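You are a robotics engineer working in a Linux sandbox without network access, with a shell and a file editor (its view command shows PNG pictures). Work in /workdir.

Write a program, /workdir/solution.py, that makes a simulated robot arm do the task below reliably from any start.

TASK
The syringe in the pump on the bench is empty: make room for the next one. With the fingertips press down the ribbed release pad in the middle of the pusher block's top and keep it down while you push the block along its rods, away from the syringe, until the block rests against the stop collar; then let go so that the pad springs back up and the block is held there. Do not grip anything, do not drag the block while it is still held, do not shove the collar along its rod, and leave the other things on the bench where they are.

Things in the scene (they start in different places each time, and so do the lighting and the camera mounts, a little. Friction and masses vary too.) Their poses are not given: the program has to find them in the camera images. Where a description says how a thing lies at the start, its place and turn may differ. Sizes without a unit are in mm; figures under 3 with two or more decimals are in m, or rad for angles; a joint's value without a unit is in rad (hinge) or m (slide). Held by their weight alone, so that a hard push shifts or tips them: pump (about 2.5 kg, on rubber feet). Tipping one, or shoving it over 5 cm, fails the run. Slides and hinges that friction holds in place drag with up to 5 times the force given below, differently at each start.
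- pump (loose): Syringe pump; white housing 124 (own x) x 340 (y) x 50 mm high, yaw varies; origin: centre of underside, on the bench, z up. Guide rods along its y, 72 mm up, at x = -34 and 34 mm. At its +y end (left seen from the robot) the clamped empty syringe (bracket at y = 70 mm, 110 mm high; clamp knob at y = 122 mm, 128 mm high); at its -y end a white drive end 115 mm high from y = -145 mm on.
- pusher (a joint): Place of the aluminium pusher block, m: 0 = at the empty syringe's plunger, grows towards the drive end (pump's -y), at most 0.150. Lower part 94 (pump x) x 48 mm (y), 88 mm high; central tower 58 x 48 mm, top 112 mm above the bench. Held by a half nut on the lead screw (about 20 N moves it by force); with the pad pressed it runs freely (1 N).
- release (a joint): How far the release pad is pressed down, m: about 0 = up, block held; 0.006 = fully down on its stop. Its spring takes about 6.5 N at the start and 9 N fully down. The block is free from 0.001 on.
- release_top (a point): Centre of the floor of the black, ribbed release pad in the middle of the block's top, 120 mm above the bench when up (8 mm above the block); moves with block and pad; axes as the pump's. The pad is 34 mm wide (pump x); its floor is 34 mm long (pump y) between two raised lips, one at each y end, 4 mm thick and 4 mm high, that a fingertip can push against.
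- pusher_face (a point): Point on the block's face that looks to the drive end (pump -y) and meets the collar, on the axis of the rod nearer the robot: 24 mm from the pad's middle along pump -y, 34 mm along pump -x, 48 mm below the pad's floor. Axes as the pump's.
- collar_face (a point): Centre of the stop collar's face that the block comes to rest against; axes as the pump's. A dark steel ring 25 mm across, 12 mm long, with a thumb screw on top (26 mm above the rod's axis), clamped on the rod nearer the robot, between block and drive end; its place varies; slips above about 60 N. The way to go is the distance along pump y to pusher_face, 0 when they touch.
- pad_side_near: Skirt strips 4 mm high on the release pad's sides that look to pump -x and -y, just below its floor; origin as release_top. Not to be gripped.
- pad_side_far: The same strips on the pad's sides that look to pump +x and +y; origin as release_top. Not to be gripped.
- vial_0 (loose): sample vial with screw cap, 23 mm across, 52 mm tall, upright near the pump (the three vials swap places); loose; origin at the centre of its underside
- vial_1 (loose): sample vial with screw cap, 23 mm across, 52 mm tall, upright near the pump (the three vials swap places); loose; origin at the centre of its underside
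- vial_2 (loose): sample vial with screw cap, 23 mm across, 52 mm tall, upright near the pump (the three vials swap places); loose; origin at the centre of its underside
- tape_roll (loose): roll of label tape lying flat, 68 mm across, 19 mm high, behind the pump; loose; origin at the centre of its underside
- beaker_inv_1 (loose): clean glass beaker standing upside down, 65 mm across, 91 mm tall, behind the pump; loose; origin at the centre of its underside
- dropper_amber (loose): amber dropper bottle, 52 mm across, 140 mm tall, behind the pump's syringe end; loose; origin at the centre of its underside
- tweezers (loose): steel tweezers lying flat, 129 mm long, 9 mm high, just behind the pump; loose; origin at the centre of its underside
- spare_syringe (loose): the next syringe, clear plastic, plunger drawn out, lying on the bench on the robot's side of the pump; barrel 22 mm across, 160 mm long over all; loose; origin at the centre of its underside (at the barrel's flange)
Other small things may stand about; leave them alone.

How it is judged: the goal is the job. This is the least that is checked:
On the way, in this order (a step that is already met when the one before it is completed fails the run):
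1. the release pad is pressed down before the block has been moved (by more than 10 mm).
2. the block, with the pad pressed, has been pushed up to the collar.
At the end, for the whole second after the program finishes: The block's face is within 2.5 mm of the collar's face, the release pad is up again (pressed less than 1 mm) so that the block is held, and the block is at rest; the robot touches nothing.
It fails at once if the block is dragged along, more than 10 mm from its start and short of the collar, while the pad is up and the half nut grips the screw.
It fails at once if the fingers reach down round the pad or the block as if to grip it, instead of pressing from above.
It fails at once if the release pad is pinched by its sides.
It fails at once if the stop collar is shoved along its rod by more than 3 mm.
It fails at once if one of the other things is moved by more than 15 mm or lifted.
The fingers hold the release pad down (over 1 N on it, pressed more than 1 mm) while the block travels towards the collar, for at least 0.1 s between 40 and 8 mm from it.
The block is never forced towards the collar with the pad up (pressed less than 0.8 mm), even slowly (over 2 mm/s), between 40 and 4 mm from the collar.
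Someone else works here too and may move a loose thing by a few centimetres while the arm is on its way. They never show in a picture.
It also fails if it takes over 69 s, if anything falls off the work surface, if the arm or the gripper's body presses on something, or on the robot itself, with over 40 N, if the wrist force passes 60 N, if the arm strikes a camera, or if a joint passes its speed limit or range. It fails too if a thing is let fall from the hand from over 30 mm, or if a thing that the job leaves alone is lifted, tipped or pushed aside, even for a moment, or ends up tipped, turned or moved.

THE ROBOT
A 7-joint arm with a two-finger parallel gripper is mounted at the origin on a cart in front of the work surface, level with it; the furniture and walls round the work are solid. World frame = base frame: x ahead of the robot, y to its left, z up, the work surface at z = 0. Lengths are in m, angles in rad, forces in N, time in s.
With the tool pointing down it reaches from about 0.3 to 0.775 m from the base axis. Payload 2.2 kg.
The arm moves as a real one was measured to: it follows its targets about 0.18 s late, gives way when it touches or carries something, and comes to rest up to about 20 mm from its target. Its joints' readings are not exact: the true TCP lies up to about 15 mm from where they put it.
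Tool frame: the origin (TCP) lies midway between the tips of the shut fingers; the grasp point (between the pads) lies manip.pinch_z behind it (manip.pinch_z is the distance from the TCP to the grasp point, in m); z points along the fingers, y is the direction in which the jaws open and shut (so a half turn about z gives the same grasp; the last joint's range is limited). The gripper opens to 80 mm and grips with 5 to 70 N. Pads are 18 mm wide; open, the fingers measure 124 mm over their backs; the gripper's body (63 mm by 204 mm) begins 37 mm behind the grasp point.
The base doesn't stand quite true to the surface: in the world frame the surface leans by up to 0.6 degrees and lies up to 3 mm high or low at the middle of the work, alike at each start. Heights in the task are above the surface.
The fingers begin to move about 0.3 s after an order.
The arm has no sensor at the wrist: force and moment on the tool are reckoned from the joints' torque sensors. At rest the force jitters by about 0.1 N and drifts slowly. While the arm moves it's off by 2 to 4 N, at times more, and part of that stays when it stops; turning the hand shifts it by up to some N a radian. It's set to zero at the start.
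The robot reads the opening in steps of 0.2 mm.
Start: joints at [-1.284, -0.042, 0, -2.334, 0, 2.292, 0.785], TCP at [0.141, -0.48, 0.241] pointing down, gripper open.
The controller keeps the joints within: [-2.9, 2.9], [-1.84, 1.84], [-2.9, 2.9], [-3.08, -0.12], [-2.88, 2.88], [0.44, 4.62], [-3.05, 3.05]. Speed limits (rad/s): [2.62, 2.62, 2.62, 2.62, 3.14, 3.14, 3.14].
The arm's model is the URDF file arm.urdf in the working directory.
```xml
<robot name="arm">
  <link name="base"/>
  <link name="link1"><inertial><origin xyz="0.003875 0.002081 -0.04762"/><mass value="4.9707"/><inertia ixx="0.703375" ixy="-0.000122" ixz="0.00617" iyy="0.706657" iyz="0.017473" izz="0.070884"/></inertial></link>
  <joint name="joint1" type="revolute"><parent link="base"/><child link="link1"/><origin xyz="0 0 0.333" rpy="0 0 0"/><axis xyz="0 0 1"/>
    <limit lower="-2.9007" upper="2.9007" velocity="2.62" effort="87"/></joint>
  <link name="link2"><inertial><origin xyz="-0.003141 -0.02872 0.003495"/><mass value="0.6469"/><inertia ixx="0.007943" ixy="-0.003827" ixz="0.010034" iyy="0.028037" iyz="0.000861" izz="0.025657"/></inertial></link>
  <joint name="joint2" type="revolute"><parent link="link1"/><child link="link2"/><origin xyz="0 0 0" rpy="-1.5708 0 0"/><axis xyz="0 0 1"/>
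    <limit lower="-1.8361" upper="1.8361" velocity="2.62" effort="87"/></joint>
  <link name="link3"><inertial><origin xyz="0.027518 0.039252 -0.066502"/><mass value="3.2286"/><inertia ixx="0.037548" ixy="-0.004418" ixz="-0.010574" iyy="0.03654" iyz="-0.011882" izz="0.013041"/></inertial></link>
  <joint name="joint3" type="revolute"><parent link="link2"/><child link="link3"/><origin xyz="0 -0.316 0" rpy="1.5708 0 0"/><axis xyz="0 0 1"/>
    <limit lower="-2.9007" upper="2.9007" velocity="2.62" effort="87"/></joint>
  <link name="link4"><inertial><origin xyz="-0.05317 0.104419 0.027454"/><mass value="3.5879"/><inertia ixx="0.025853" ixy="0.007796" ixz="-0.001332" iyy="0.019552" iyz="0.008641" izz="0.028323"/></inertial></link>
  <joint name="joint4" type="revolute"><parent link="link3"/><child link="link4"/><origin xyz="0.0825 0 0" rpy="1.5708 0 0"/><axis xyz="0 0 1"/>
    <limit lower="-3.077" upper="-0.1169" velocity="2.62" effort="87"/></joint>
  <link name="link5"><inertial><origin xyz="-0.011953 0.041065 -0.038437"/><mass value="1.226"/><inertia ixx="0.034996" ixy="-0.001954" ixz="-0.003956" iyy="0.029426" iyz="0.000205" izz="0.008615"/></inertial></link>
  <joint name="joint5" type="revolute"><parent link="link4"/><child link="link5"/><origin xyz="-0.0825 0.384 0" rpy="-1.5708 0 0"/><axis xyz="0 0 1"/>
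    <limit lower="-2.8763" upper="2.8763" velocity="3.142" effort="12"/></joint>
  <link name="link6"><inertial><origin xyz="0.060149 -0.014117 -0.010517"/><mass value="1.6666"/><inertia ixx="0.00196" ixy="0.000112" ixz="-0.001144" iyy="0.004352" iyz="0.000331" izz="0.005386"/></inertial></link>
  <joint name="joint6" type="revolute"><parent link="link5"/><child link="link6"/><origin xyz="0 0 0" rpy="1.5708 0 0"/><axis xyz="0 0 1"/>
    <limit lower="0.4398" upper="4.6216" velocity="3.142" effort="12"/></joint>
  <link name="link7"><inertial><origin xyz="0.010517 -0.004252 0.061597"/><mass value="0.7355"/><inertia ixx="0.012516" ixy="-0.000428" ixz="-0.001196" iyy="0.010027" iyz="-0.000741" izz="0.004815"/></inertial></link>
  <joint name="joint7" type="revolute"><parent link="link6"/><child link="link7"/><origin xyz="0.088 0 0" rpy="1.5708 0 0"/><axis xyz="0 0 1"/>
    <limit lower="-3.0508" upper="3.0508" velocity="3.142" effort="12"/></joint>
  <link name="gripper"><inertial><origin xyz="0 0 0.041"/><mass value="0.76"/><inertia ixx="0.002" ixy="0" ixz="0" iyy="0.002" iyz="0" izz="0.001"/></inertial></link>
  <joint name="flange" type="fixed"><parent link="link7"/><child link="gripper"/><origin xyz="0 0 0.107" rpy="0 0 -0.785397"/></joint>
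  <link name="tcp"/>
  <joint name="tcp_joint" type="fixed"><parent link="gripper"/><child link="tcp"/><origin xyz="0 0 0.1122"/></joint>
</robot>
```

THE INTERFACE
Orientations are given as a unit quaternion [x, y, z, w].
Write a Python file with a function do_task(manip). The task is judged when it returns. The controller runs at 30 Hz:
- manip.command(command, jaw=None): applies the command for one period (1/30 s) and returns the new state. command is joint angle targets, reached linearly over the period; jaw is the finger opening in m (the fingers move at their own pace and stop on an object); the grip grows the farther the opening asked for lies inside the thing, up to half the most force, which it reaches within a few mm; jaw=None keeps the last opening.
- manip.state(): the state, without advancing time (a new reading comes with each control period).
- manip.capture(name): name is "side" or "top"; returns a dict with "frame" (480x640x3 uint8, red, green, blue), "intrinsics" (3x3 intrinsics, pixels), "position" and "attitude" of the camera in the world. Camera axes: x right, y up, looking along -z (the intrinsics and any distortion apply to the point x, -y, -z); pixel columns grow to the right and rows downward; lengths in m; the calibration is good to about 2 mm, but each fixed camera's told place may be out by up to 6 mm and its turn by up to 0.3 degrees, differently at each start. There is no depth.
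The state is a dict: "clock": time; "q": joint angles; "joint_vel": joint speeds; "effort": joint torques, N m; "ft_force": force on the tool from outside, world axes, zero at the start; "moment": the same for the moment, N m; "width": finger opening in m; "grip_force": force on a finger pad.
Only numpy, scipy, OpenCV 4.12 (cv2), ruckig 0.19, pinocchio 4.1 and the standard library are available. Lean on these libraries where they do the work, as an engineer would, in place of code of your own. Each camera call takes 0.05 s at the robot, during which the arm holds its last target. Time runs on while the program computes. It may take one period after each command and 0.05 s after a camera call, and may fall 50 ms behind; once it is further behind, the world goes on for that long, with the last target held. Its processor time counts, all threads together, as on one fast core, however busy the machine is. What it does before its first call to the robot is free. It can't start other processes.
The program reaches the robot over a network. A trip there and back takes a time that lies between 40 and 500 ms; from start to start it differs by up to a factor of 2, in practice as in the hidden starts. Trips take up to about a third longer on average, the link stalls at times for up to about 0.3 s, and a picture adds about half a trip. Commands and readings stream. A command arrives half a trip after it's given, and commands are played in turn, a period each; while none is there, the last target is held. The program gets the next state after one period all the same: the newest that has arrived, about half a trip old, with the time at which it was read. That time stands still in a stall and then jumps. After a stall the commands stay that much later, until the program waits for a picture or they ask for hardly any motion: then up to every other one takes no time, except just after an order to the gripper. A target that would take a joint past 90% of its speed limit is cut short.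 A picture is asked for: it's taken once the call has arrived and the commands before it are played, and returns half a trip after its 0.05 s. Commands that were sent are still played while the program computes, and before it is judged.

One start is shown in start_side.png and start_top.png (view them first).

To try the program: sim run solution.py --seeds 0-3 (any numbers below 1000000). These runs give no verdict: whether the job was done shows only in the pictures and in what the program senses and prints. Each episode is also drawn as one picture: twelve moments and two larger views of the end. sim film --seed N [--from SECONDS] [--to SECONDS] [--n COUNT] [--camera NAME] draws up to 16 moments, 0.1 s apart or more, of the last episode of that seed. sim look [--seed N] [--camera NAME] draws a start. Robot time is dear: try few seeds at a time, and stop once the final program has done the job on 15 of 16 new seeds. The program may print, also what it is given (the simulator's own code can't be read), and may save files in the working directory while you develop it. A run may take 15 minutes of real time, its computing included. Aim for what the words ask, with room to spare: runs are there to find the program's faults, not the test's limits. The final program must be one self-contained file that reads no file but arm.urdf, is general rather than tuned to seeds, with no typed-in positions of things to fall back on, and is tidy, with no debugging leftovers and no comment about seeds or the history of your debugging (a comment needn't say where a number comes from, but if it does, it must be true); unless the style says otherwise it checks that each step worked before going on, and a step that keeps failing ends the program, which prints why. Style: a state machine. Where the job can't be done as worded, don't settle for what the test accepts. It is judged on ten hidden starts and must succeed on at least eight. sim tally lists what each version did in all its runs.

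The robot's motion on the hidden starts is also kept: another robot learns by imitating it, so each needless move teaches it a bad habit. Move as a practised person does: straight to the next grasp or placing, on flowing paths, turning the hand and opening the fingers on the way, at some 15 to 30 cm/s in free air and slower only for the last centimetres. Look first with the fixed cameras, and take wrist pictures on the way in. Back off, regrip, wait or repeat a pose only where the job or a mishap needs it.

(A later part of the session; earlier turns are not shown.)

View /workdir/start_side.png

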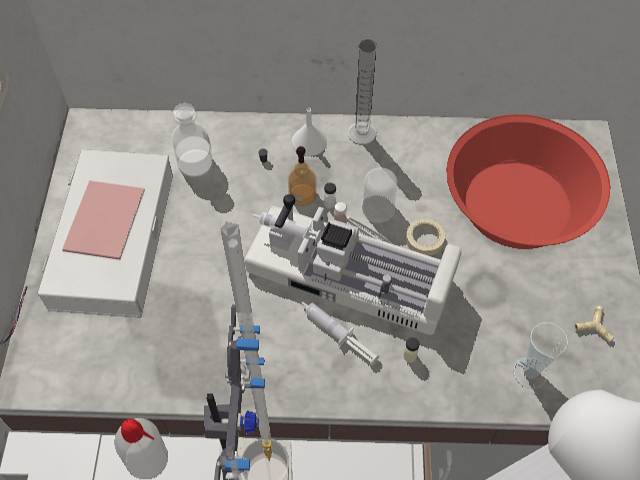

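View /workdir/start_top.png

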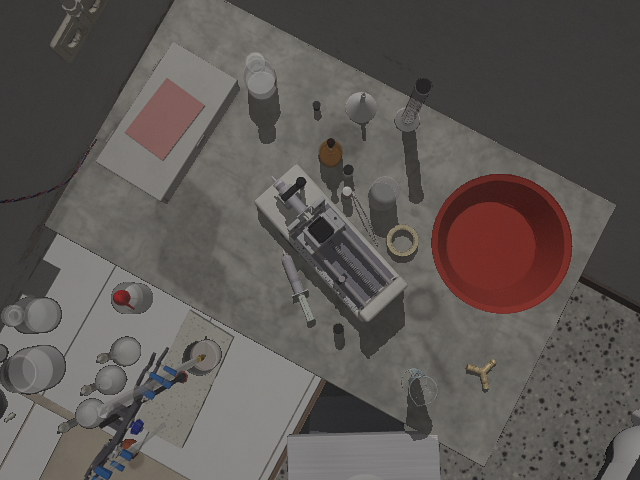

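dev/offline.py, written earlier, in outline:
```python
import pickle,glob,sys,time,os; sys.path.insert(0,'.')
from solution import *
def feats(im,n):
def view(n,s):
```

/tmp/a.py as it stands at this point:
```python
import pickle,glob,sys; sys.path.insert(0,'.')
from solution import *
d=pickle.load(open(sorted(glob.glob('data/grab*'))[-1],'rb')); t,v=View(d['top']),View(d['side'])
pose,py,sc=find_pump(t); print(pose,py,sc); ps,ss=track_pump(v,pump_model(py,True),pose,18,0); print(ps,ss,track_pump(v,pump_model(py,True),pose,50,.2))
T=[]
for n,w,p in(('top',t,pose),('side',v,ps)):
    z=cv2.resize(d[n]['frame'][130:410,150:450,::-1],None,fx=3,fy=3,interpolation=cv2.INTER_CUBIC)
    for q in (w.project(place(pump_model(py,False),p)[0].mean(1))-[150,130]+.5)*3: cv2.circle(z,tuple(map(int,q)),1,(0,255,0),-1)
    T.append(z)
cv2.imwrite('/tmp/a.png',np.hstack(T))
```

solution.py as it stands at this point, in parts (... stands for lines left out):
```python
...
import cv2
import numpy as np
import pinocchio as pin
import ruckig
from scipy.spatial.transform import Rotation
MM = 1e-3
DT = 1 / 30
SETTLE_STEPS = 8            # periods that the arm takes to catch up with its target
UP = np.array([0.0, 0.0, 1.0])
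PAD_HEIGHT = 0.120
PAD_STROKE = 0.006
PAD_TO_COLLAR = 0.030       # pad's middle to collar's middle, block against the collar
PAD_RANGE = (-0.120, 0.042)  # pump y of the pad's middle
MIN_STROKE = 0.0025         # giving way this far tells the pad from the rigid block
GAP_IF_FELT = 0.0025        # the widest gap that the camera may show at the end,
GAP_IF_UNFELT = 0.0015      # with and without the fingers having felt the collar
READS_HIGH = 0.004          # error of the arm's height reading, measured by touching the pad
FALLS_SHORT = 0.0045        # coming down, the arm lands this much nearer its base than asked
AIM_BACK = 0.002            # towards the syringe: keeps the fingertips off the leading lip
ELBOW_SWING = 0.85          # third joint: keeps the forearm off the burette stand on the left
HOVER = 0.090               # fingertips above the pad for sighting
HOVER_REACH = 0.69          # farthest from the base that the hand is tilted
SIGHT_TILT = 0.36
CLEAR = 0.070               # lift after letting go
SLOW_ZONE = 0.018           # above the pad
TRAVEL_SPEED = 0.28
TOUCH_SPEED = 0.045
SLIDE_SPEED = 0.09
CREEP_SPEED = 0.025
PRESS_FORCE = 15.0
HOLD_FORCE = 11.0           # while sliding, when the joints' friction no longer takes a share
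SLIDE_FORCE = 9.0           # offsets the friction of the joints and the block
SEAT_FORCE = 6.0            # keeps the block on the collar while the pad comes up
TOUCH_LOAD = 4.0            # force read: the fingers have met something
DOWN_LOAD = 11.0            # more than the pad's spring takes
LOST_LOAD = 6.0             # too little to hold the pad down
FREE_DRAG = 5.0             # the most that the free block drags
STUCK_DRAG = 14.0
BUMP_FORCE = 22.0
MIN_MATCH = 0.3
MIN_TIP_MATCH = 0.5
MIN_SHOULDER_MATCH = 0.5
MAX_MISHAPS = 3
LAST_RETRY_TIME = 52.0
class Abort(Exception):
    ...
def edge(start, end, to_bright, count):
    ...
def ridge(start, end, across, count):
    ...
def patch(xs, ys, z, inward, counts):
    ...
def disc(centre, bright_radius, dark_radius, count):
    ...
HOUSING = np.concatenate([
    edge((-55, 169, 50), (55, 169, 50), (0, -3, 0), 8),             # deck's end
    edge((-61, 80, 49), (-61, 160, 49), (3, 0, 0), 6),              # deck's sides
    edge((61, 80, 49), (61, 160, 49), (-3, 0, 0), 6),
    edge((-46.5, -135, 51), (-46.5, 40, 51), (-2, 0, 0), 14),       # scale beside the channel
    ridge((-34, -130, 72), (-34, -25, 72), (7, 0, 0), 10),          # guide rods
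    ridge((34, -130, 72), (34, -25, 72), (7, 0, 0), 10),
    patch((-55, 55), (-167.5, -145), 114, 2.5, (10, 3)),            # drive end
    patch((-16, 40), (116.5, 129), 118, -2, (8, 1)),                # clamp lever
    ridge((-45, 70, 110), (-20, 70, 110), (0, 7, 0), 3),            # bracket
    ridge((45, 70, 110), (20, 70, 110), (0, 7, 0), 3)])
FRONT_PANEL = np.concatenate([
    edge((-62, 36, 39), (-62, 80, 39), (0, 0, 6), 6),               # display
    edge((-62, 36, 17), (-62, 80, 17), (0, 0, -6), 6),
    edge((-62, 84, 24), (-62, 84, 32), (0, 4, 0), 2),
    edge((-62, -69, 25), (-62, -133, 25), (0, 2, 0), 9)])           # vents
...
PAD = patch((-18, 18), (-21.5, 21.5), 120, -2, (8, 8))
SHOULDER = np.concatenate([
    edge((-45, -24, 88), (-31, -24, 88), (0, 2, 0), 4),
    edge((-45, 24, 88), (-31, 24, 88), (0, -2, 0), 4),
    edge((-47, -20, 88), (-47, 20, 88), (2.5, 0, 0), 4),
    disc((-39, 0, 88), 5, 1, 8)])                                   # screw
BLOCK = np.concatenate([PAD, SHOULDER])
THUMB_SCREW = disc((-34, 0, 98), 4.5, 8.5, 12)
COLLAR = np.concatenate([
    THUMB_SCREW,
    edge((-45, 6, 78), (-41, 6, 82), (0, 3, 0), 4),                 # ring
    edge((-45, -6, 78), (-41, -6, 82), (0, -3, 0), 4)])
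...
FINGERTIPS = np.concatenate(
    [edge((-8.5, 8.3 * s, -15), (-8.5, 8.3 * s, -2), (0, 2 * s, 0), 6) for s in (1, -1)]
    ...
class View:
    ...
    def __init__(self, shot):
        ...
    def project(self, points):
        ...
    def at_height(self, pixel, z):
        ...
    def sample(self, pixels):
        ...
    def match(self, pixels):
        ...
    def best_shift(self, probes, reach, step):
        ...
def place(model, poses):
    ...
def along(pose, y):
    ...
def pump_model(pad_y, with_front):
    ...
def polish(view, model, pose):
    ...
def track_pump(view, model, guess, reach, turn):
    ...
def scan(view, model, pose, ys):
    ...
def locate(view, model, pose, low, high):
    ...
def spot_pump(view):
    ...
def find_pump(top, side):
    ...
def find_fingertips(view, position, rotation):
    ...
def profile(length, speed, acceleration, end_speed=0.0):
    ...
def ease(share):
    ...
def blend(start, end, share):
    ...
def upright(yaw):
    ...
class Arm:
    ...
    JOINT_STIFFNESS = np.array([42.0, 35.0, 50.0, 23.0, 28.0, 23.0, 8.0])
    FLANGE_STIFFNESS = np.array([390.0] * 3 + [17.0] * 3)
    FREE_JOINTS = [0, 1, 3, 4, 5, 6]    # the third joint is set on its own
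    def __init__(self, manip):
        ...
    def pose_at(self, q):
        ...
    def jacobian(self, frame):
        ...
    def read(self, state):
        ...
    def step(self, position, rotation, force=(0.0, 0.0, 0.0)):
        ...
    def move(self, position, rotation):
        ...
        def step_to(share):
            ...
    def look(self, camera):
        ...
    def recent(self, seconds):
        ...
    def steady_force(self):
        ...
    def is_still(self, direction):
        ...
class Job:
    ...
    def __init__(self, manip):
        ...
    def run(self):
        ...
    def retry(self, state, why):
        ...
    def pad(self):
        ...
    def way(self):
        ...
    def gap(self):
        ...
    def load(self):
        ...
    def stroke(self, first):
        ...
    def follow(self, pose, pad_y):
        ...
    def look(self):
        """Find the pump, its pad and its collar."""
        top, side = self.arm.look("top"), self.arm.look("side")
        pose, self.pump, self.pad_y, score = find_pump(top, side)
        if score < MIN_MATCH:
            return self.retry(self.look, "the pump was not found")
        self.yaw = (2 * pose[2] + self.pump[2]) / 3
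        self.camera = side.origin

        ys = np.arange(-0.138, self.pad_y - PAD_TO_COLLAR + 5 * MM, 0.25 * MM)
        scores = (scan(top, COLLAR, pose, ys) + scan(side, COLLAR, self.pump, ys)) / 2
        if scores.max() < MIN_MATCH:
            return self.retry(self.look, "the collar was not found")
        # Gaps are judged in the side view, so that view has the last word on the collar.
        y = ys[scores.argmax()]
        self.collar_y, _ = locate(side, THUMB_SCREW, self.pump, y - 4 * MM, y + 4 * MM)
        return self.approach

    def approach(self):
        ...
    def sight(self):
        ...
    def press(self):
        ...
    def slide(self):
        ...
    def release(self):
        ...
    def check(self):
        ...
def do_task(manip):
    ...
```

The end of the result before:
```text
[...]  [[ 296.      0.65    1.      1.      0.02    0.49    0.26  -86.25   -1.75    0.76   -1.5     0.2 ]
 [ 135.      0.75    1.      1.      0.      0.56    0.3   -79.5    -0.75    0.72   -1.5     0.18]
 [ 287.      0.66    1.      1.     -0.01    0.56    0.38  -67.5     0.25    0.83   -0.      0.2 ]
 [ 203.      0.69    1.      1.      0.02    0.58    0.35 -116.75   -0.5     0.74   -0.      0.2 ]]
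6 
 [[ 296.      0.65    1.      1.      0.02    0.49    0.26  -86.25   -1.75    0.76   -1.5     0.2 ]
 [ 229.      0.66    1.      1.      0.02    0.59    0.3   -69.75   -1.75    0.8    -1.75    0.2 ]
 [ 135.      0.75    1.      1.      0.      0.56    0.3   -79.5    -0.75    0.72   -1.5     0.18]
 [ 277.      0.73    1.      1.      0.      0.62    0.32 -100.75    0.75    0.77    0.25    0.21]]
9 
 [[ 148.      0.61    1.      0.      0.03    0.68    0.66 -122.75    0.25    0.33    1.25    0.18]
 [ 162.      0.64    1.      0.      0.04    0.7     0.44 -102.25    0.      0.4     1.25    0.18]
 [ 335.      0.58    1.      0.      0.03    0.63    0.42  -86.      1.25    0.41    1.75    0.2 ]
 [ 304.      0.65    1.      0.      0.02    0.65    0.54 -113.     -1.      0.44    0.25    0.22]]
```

```bash
cd /workdir; cat > /tmp/a.py <<'E'
import sys; sys.path.insert(0,'dev')
from offline import *
o=np.array([test(s,view('top',s),view('side',s)) for s in range(100,340)]); k=np.r_[np.argsort(o[:,8])[:4],np.argsort(o[:,9])[:4]]
np.set_printoptions(suppress=True,precision=2,linewidth=200); print(o[k]); T=[]
for r in o[k]:
    s=int(r[0]); t,v=view('top',s),view('side',s); pose,ps,py,sc=find_pump(t,v); y=(r[7]+r[8])*1e-3
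    u=v.project(np.array([*along(ps,y)[:2],.08])).astype(int); oo=u-[35,10]; im=cv2.imread(f'data/look/side_{s}.png')
    z=cv2.resize(im[oo[1]:oo[1]+45,oo[0]:oo[0]+50],None,fx=9,fy=9,interpolation=cv2.INTER_CUBIC)
    for p in (v.project(place(COLLAR,along(ps,y))[0].mean(1))-oo+.5)*9: cv2.circle(z,tuple(map(int,p)),2,(0,255,0),-1)
    T.append(cv2.putText(z,str(s),(5,15),0,.5,(0,0,255)))
cv2.imwrite('/tmp/a.png',np.vstack([np.hstack(T[:4]),np.hstack(T[4:])]))
E
python /tmp/a.py
```

View /tmp/a.png

```text
[[ 128.      0.69    1.      1.      0.01    0.61    0.33  -97.5    -4.      0.86   -0.75    0.21]
 [ 153.      0.71    1.      1.      0.01    0.6     0.37 -121.5    -2.25    0.91    1.25    0.19]
 [ 230.      0.71    1.      1.      0.02    0.68    0.47 -122.25   -2.      0.84   -0.      0.22]
 [ 170.      0.7     1.      1.      0.01    0.74    0.61 -124.     -1.75    0.82    0.75    0.2 ]
 [ 148.      0.61    1.      0.      0.03    0.68    0.66 -122.75    0.25    0.33    1.25    0.19]
 [ 162.      0.64    1.      0.      0.04    0.7     0.44 -102.25    0.      0.4     1.25    0.21]
 [ 335.      0.58    1.      0.      0.03    0.63    0.42  -86.      1.25    0.41    1.75    0.21]
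 [ 304.      0.65    1.      0.      0.02    0.65    0.54 -113.     -1.      0.44    0.25    0.21]]
```

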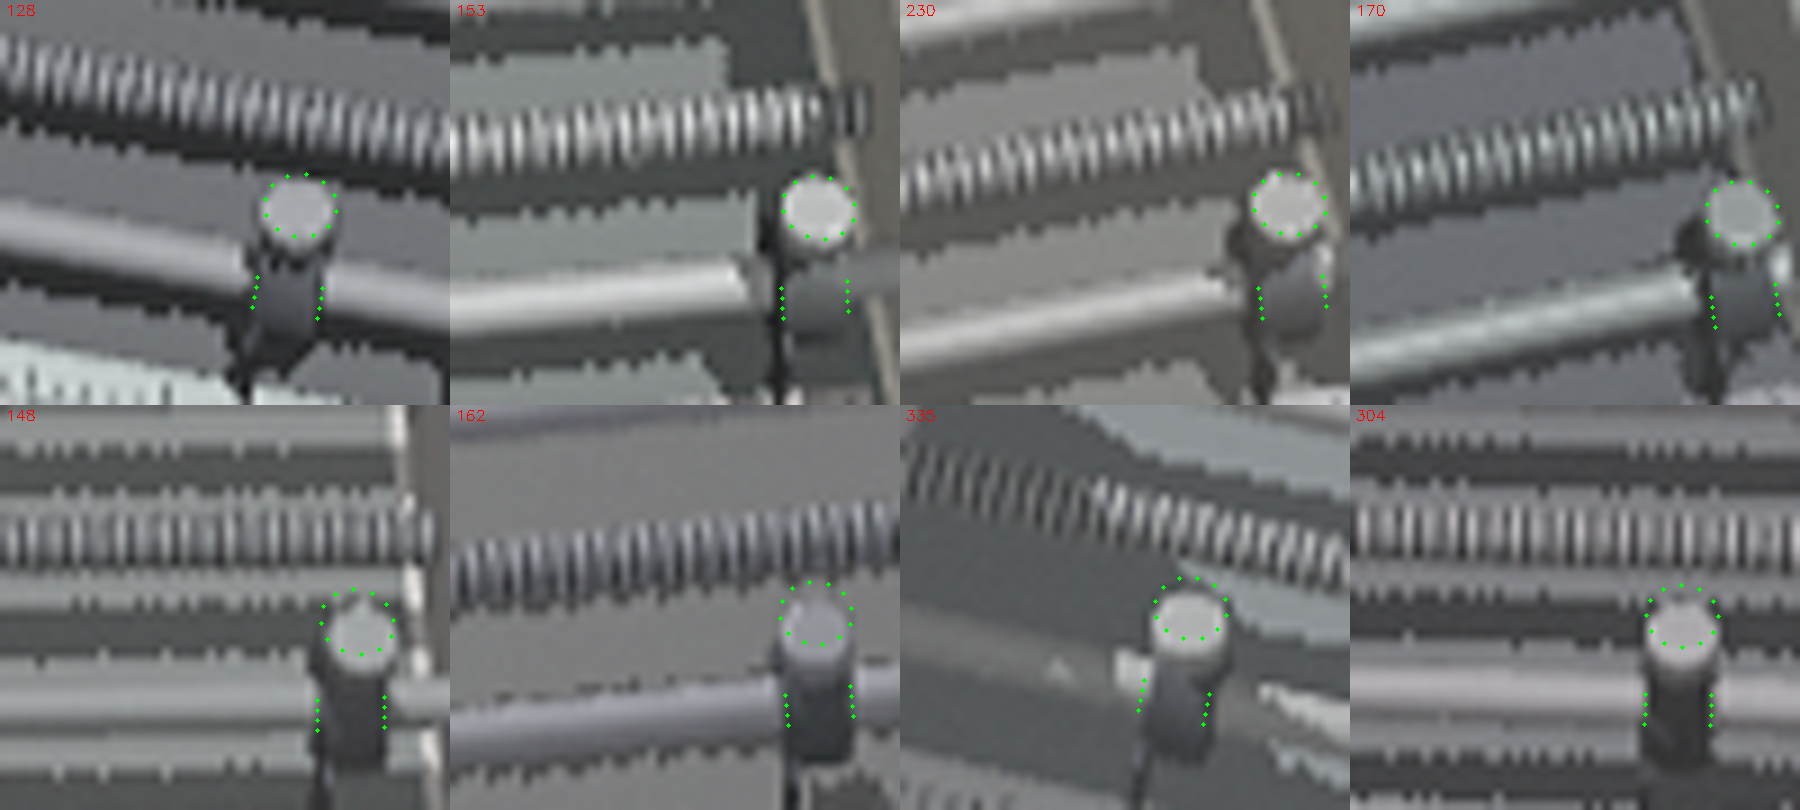

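```bash
cd /workdir; sed -i 's/self.pump, y - 4 \* MM, y + 4 \* MM)/self.pump, y - 6 * MM, y + 6 * MM)/' solution.py; for s in 1003 2006 3000-3007; do sim run solution.py --seeds $s | grep -v -e printed -e drawn; done
```

```text
seed 1003: ran (13.15 s, 0.33 s of it while the program computed)
  peaks (forces smoothed over 0.04 s; joint_speed as a share of its limit): {'wrist_N': 22.72, 'joint_speed': 0.31}
    Done: the block is seen 0.3 mm from the collar.
1 run
seed 2006: ran (14.77 s, 0.34 s of it while the program computed)
  peaks (forces smoothed over 0.04 s; joint_speed as a share of its limit): {'wrist_N': 22.56, 'joint_speed': 0.31}
    Done: the block is seen 0.3 mm from the collar.
1 run
seed 3000: ran (12.93 s, 0.3 s of it while the program computed)
  peaks (forces smoothed over 0.04 s; joint_speed as a share of its limit): {'wrist_N': 23.2, 'joint_speed': 0.26}
    Done: the block is seen 0.8 mm from the collar.
seed 3001: ran (14.08 s, 0.35 s of it while the program computed)
  peaks (forces smoothed over 0.04 s; joint_speed as a share of its limit): {'wrist_N': 22.87, 'joint_speed': 0.32}
    Done: the block is seen 0.0 mm from the collar.
seed 3002: ran (14.86 s, 0.34 s of it while the program computed)
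  peaks (forces smoothed over 0.04 s; joint_speed as a share of its limit): {'wrist_N': 22.05, 'joint_speed': 0.37}
    Done: the block is seen 0.3 mm from the collar.
seed 3003: ran (13.49 s, 0.34 s of it while the program computed)
  peaks (forces smoothed over 0.04 s; joint_speed as a share of its limit): {'wrist_N': 22.27, 'joint_speed': 0.35}
    Done: the block is seen -0.2 mm from the collar.
seed 3004: ran (13.9 s, 0.32 s of it while the program computed)
  peaks (forces smoothed over 0.04 s; joint_speed as a share of its limit): {'wrist_N': 21.25, 'joint_speed': 0.37}
    Done: the block is seen 0.8 mm from the collar.
seed 3005: ran (13.17 s, 0.36 s of it while the program computed)
  peaks (forces smoothed over 0.04 s; joint_speed as a share of its limit): {'wrist_N': 23.37, 'joint_speed': 0.28}
    Done: the block is seen -0.2 mm from the collar.
seed 3006: ran (13.99 s, 0.33 s of it while the program computed)
  peaks (forces smoothed over 0.04 s; joint_speed as a share of its limit): {'wrist_N': 21.64, 'joint_speed': 0.3}
    Done: the block is seen 0.0 mm from the collar.
seed 3007: ran (14.02 s, 0.34 s of it while the program computed)
  peaks (forces smoothed over 0.04 s; joint_speed as a share of its limit): {'wrist_N': 22.81, 'joint_speed': 0.29}
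    Done: the block is seen -0.2 mm from the collar.
8 run
```

```bash
cd /workdir; sim run solution.py --seeds 3008-3015 | grep -v -e printed -e drawn; python - <<'E'
import cv2,glob,numpy as np
T=[];U=[]
for s in range(3000,3016):
    im=cv2.imread(glob.glob(f'pics/film_*_{s}.png')[0])
    T.append(cv2.putText(cv2.resize(im[675+170:675+400,600+140:600+440],None,fx=1.55,fy=1.55,interpolation=cv2.INTER_CUBIC),str(s),(5,18),0,.6,(0,255,255)))
    a=im[:225,:300].mean(2); b=im[450:675,900:1200].mean(2)
    U.append(cv2.resize(np.stack([a,a,b],-1).astype(np.uint8)[40:210,50:260],None,fx=2.2,fy=2.2,interpolation=cv2.INTER_CUBIC))
for n,X in(('a',T),('b',U)): cv2.imwrite(f'/tmp/{n}.png',np.vstack([np.hstack(X[i:i+4]) for i in range(0,16,4)]))
E
sim tally
```

View /tmp/a.png

View /tmp/b.png

```text
seed 3008: ran (14.32 s, 0.34 s of it while the program computed)
  peaks (forces smoothed over 0.04 s; joint_speed as a share of its limit): {'wrist_N': 24.54, 'joint_speed': 0.27}
    Done: the block is seen -0.2 mm from the collar.
seed 3009: ran (13.82 s, 0.35 s of it while the program computed)
  peaks (forces smoothed over 0.04 s; joint_speed as a share of its limit): {'wrist_N': 20.49, 'joint_speed': 0.38}
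    Done: the block is seen 0.8 mm from the collar.
seed 3010: ran (14.87 s, 0.34 s of it while the program computed)
  peaks (forces smoothed over 0.04 s; joint_speed as a share of its limit): {'wrist_N': 21.05, 'joint_speed': 0.33}
    Done: the block is seen -0.2 mm from the collar.
seed 3011: ran (14.04 s, 0.33 s of it while the program computed)
  peaks (forces smoothed over 0.04 s; joint_speed as a share of its limit): {'wrist_N': 22.29, 'joint_speed': 0.3}
    Done: the block is seen 0.5 mm from the collar.
seed 3012: ran (12.68 s, 0.33 s of it while the program computed)
  peaks (forces smoothed over 0.04 s; joint_speed as a share of its limit): {'wrist_N': 22.96, 'joint_speed': 0.29}
    Done: the block is seen -0.2 mm from the collar.
seed 3013: ran (12.85 s, 0.36 s of it while the program computed)
  peaks (forces smoothed over 0.04 s; joint_speed as a share of its limit): {'wrist_N': 21.04, 'joint_speed': 0.3}
    Done: the block is seen 0.3 mm from the collar.
seed 3014: ran (14.31 s, 0.35 s of it while the program computed)
  peaks (forces smoothed over 0.04 s; joint_speed as a share of its limit): {'wrist_N': 24.31, 'joint_speed': 0.29}
    Done: the block is seen 0.8 mm from the collar.
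seed 3015: ran (14.48 s, 0.36 s of it while the program computed)
  peaks (forces smoothed over 0.04 s; joint_speed as a share of its limit): {'wrist_N': 22.47, 'joint_speed': 0.29}
    Done: the block is seen 0.0 mm from the collar.
8 run
versions 1-5: 20 runs
version 6, dev/logged.py: 4 runs, on seeds 8-11; peak wrist force 22 N, highest fall 0 mm, largest shift of a thing to be left alone 0 mm
version 7, dev/logged.py: 4 runs, on seeds 12-15; peak wrist force 20 N, highest fall 0 mm, largest shift of a thing to be left alone 0 mm
version 8, dev/logged.py: 4 runs, on seeds 125-126,132,169; peak wrist force 24 N, highest fall 0 mm, largest shift of a thing to be left alone 0 mm
version 9, dev/f_moved.py: 1 runs, on seeds 20; peak wrist force 22 N, highest fall 0 mm, largest shift of a thing to be left alone 0 mm
version 10, dev/f_miss.py: 1 runs, on seeds 21; peak wrist force 20 N, highest fall 0 mm, largest shift of a thing to be left alone 0 mm
version 11, dev/f_short.py: 1 runs, on seeds 22; peak wrist force 22 N, highest fall 0 mm, largest shift of a thing to be left alone 0 mm
version 12, dev/f_miss31.py: 1 runs, on seeds 21; peak wrist force 21 N, highest fall 0 mm, largest shift of a thing to be left alone 0 mm
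version 13, dev/f_miss45.py: 1 runs, on seeds 23; peak wrist force 20 N, highest fall 0 mm, largest shift of a thing to be left alone 0 mm
version 14, solution.py: 8 runs, on seeds 1000-1007; peak wrist force 24 N, highest fall 0 mm, largest shift of a thing to be left alone 0 mm
version 15, dev/logged.py: 1 runs, on seeds 1003; peak wrist force 23 N, highest fall 0 mm, largest shift of a thing to be left alone 0 mm
version 16, solution.py: 8 runs, on seeds 2000-2007; peak wrist force 24 N, highest fall 0 mm, largest shift of a thing to be left alone 0 mm
version 17, solution.py as it stands: 18 runs, on seeds 1003,2006,3000-3015; peak wrist force 24 N, highest fall 0 mm, largest shift of a thing to be left alone 0 mm
```

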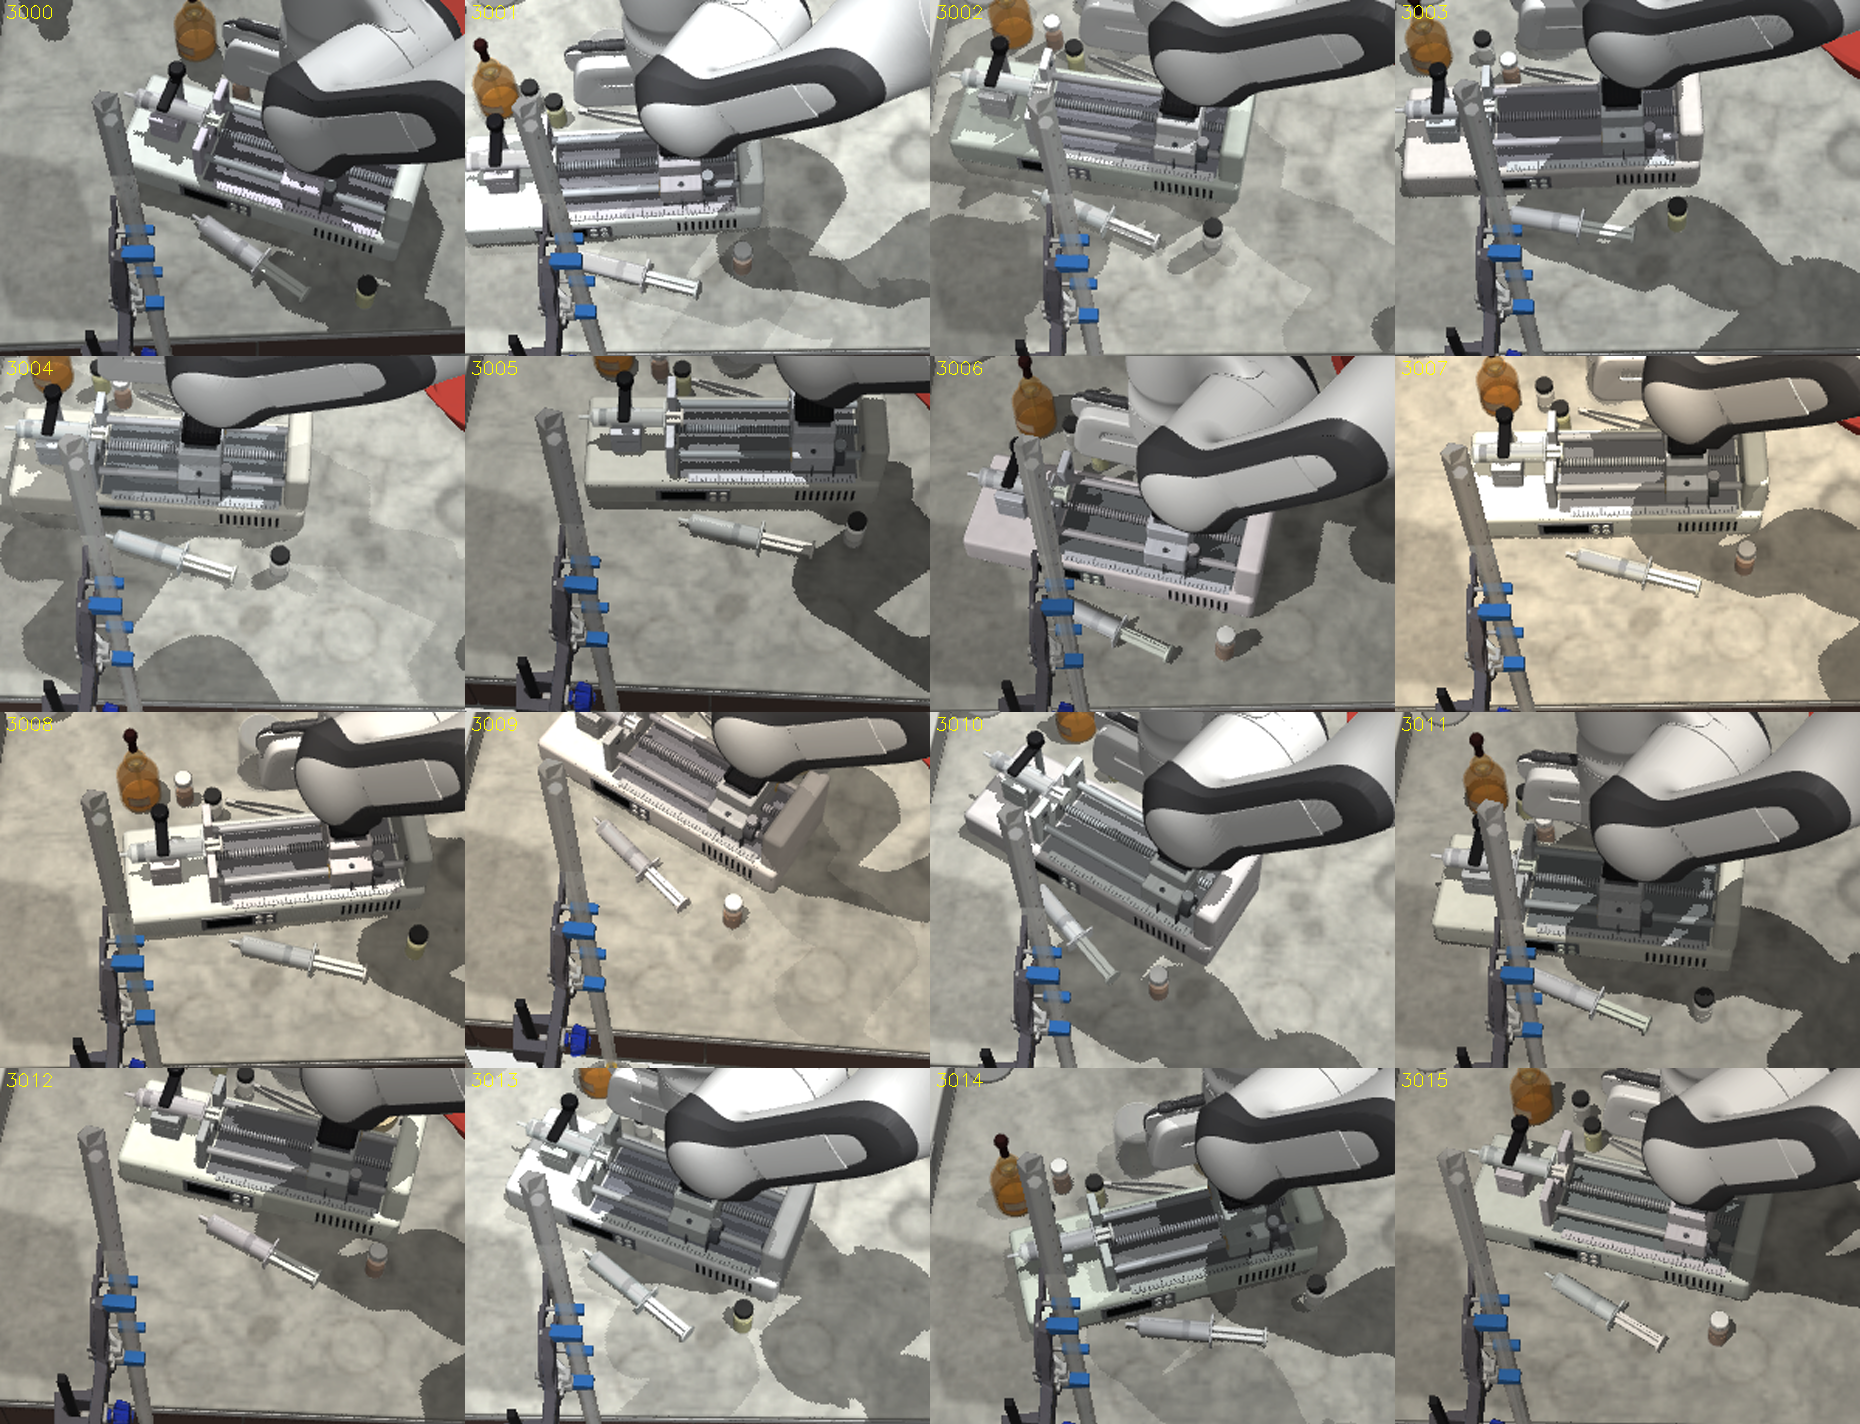

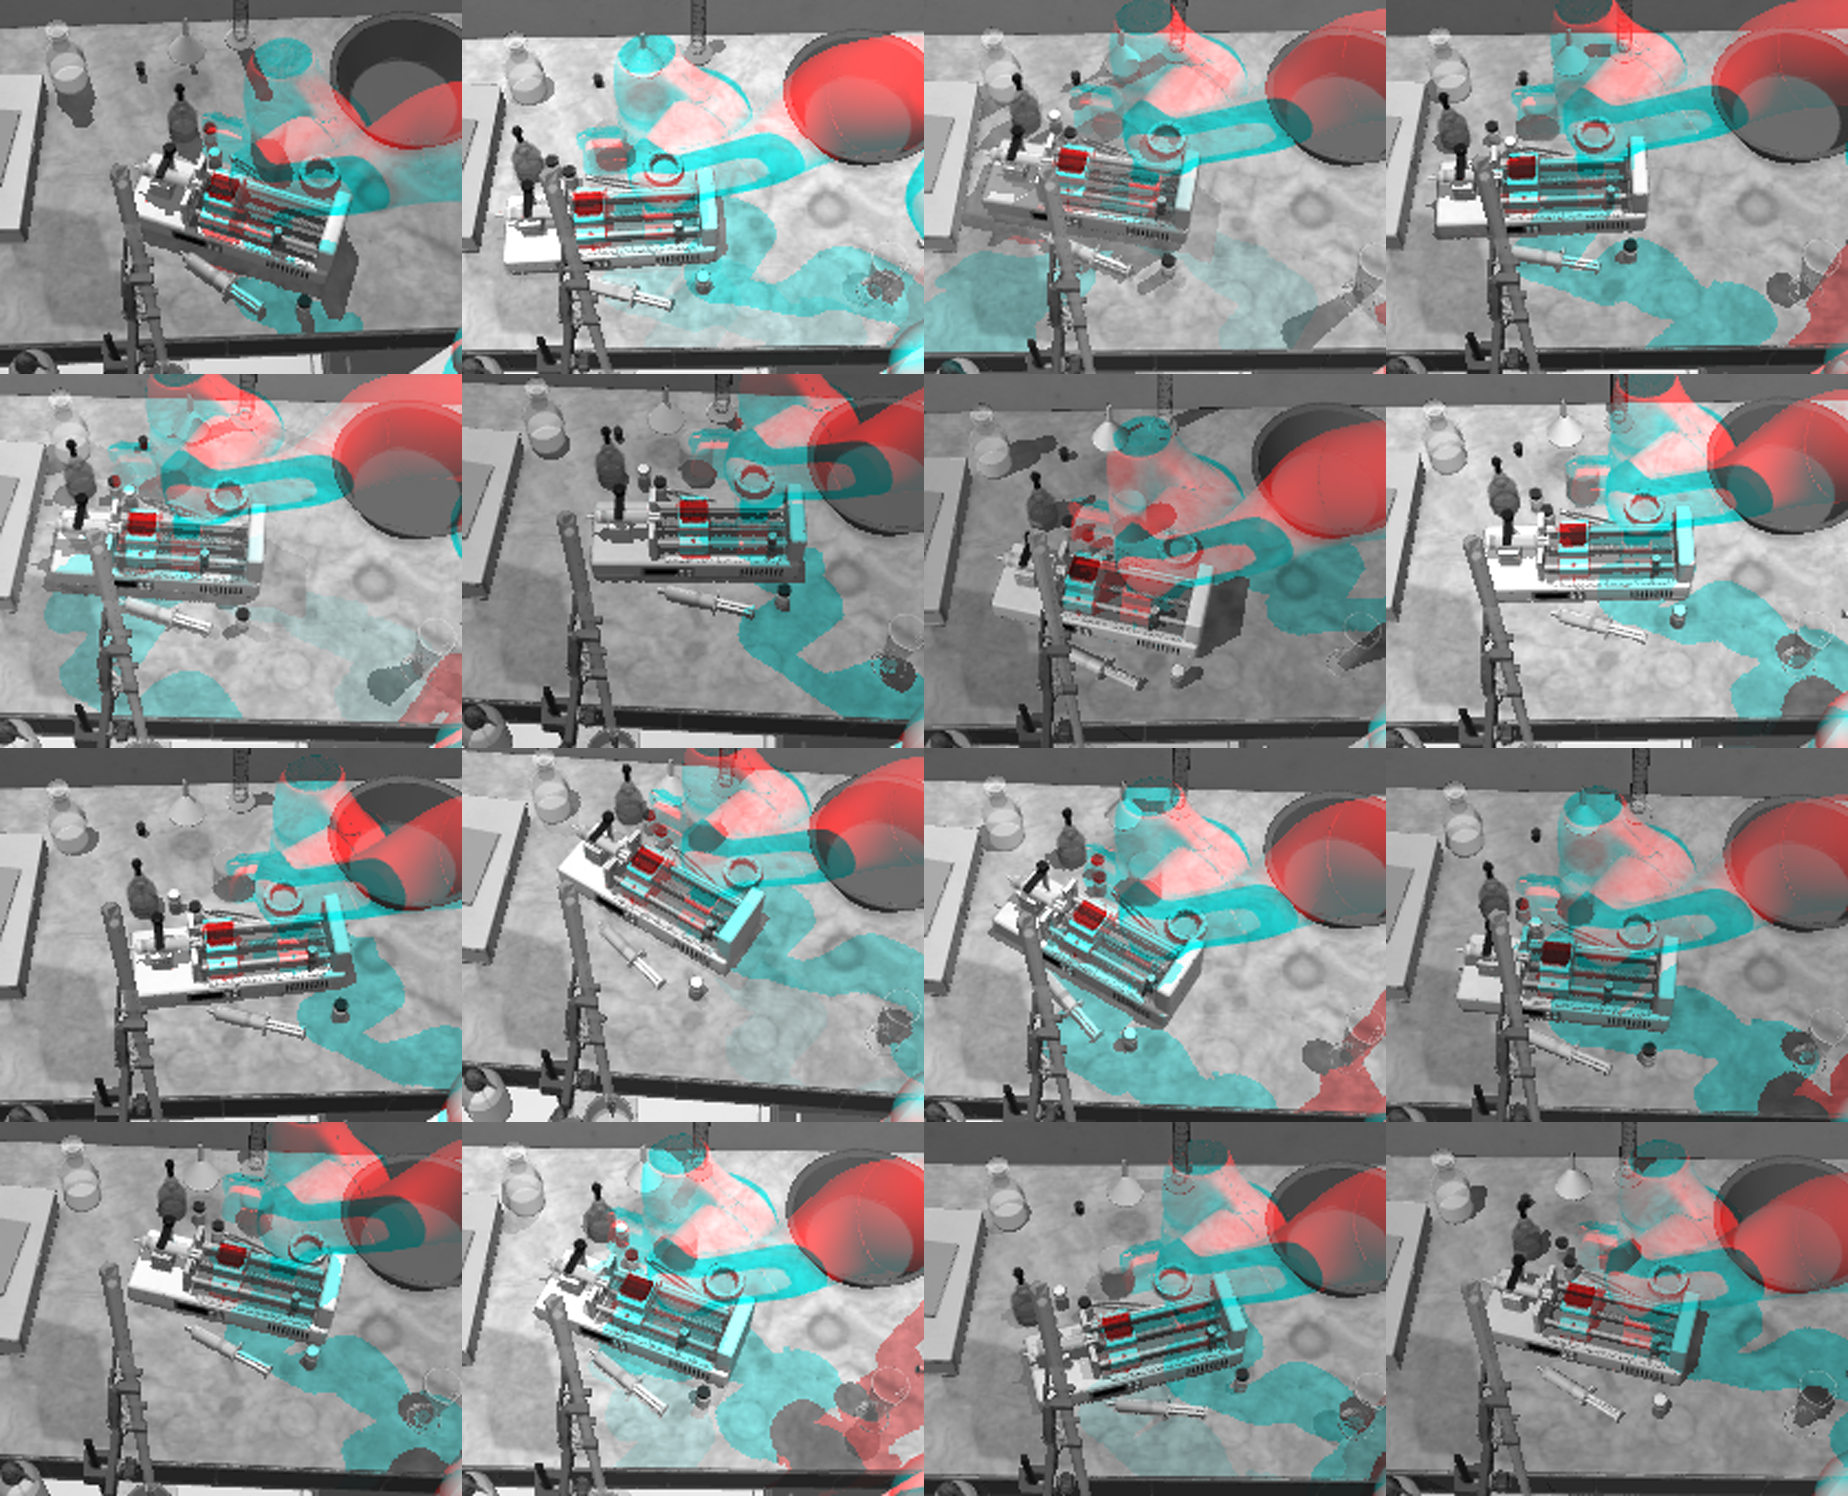

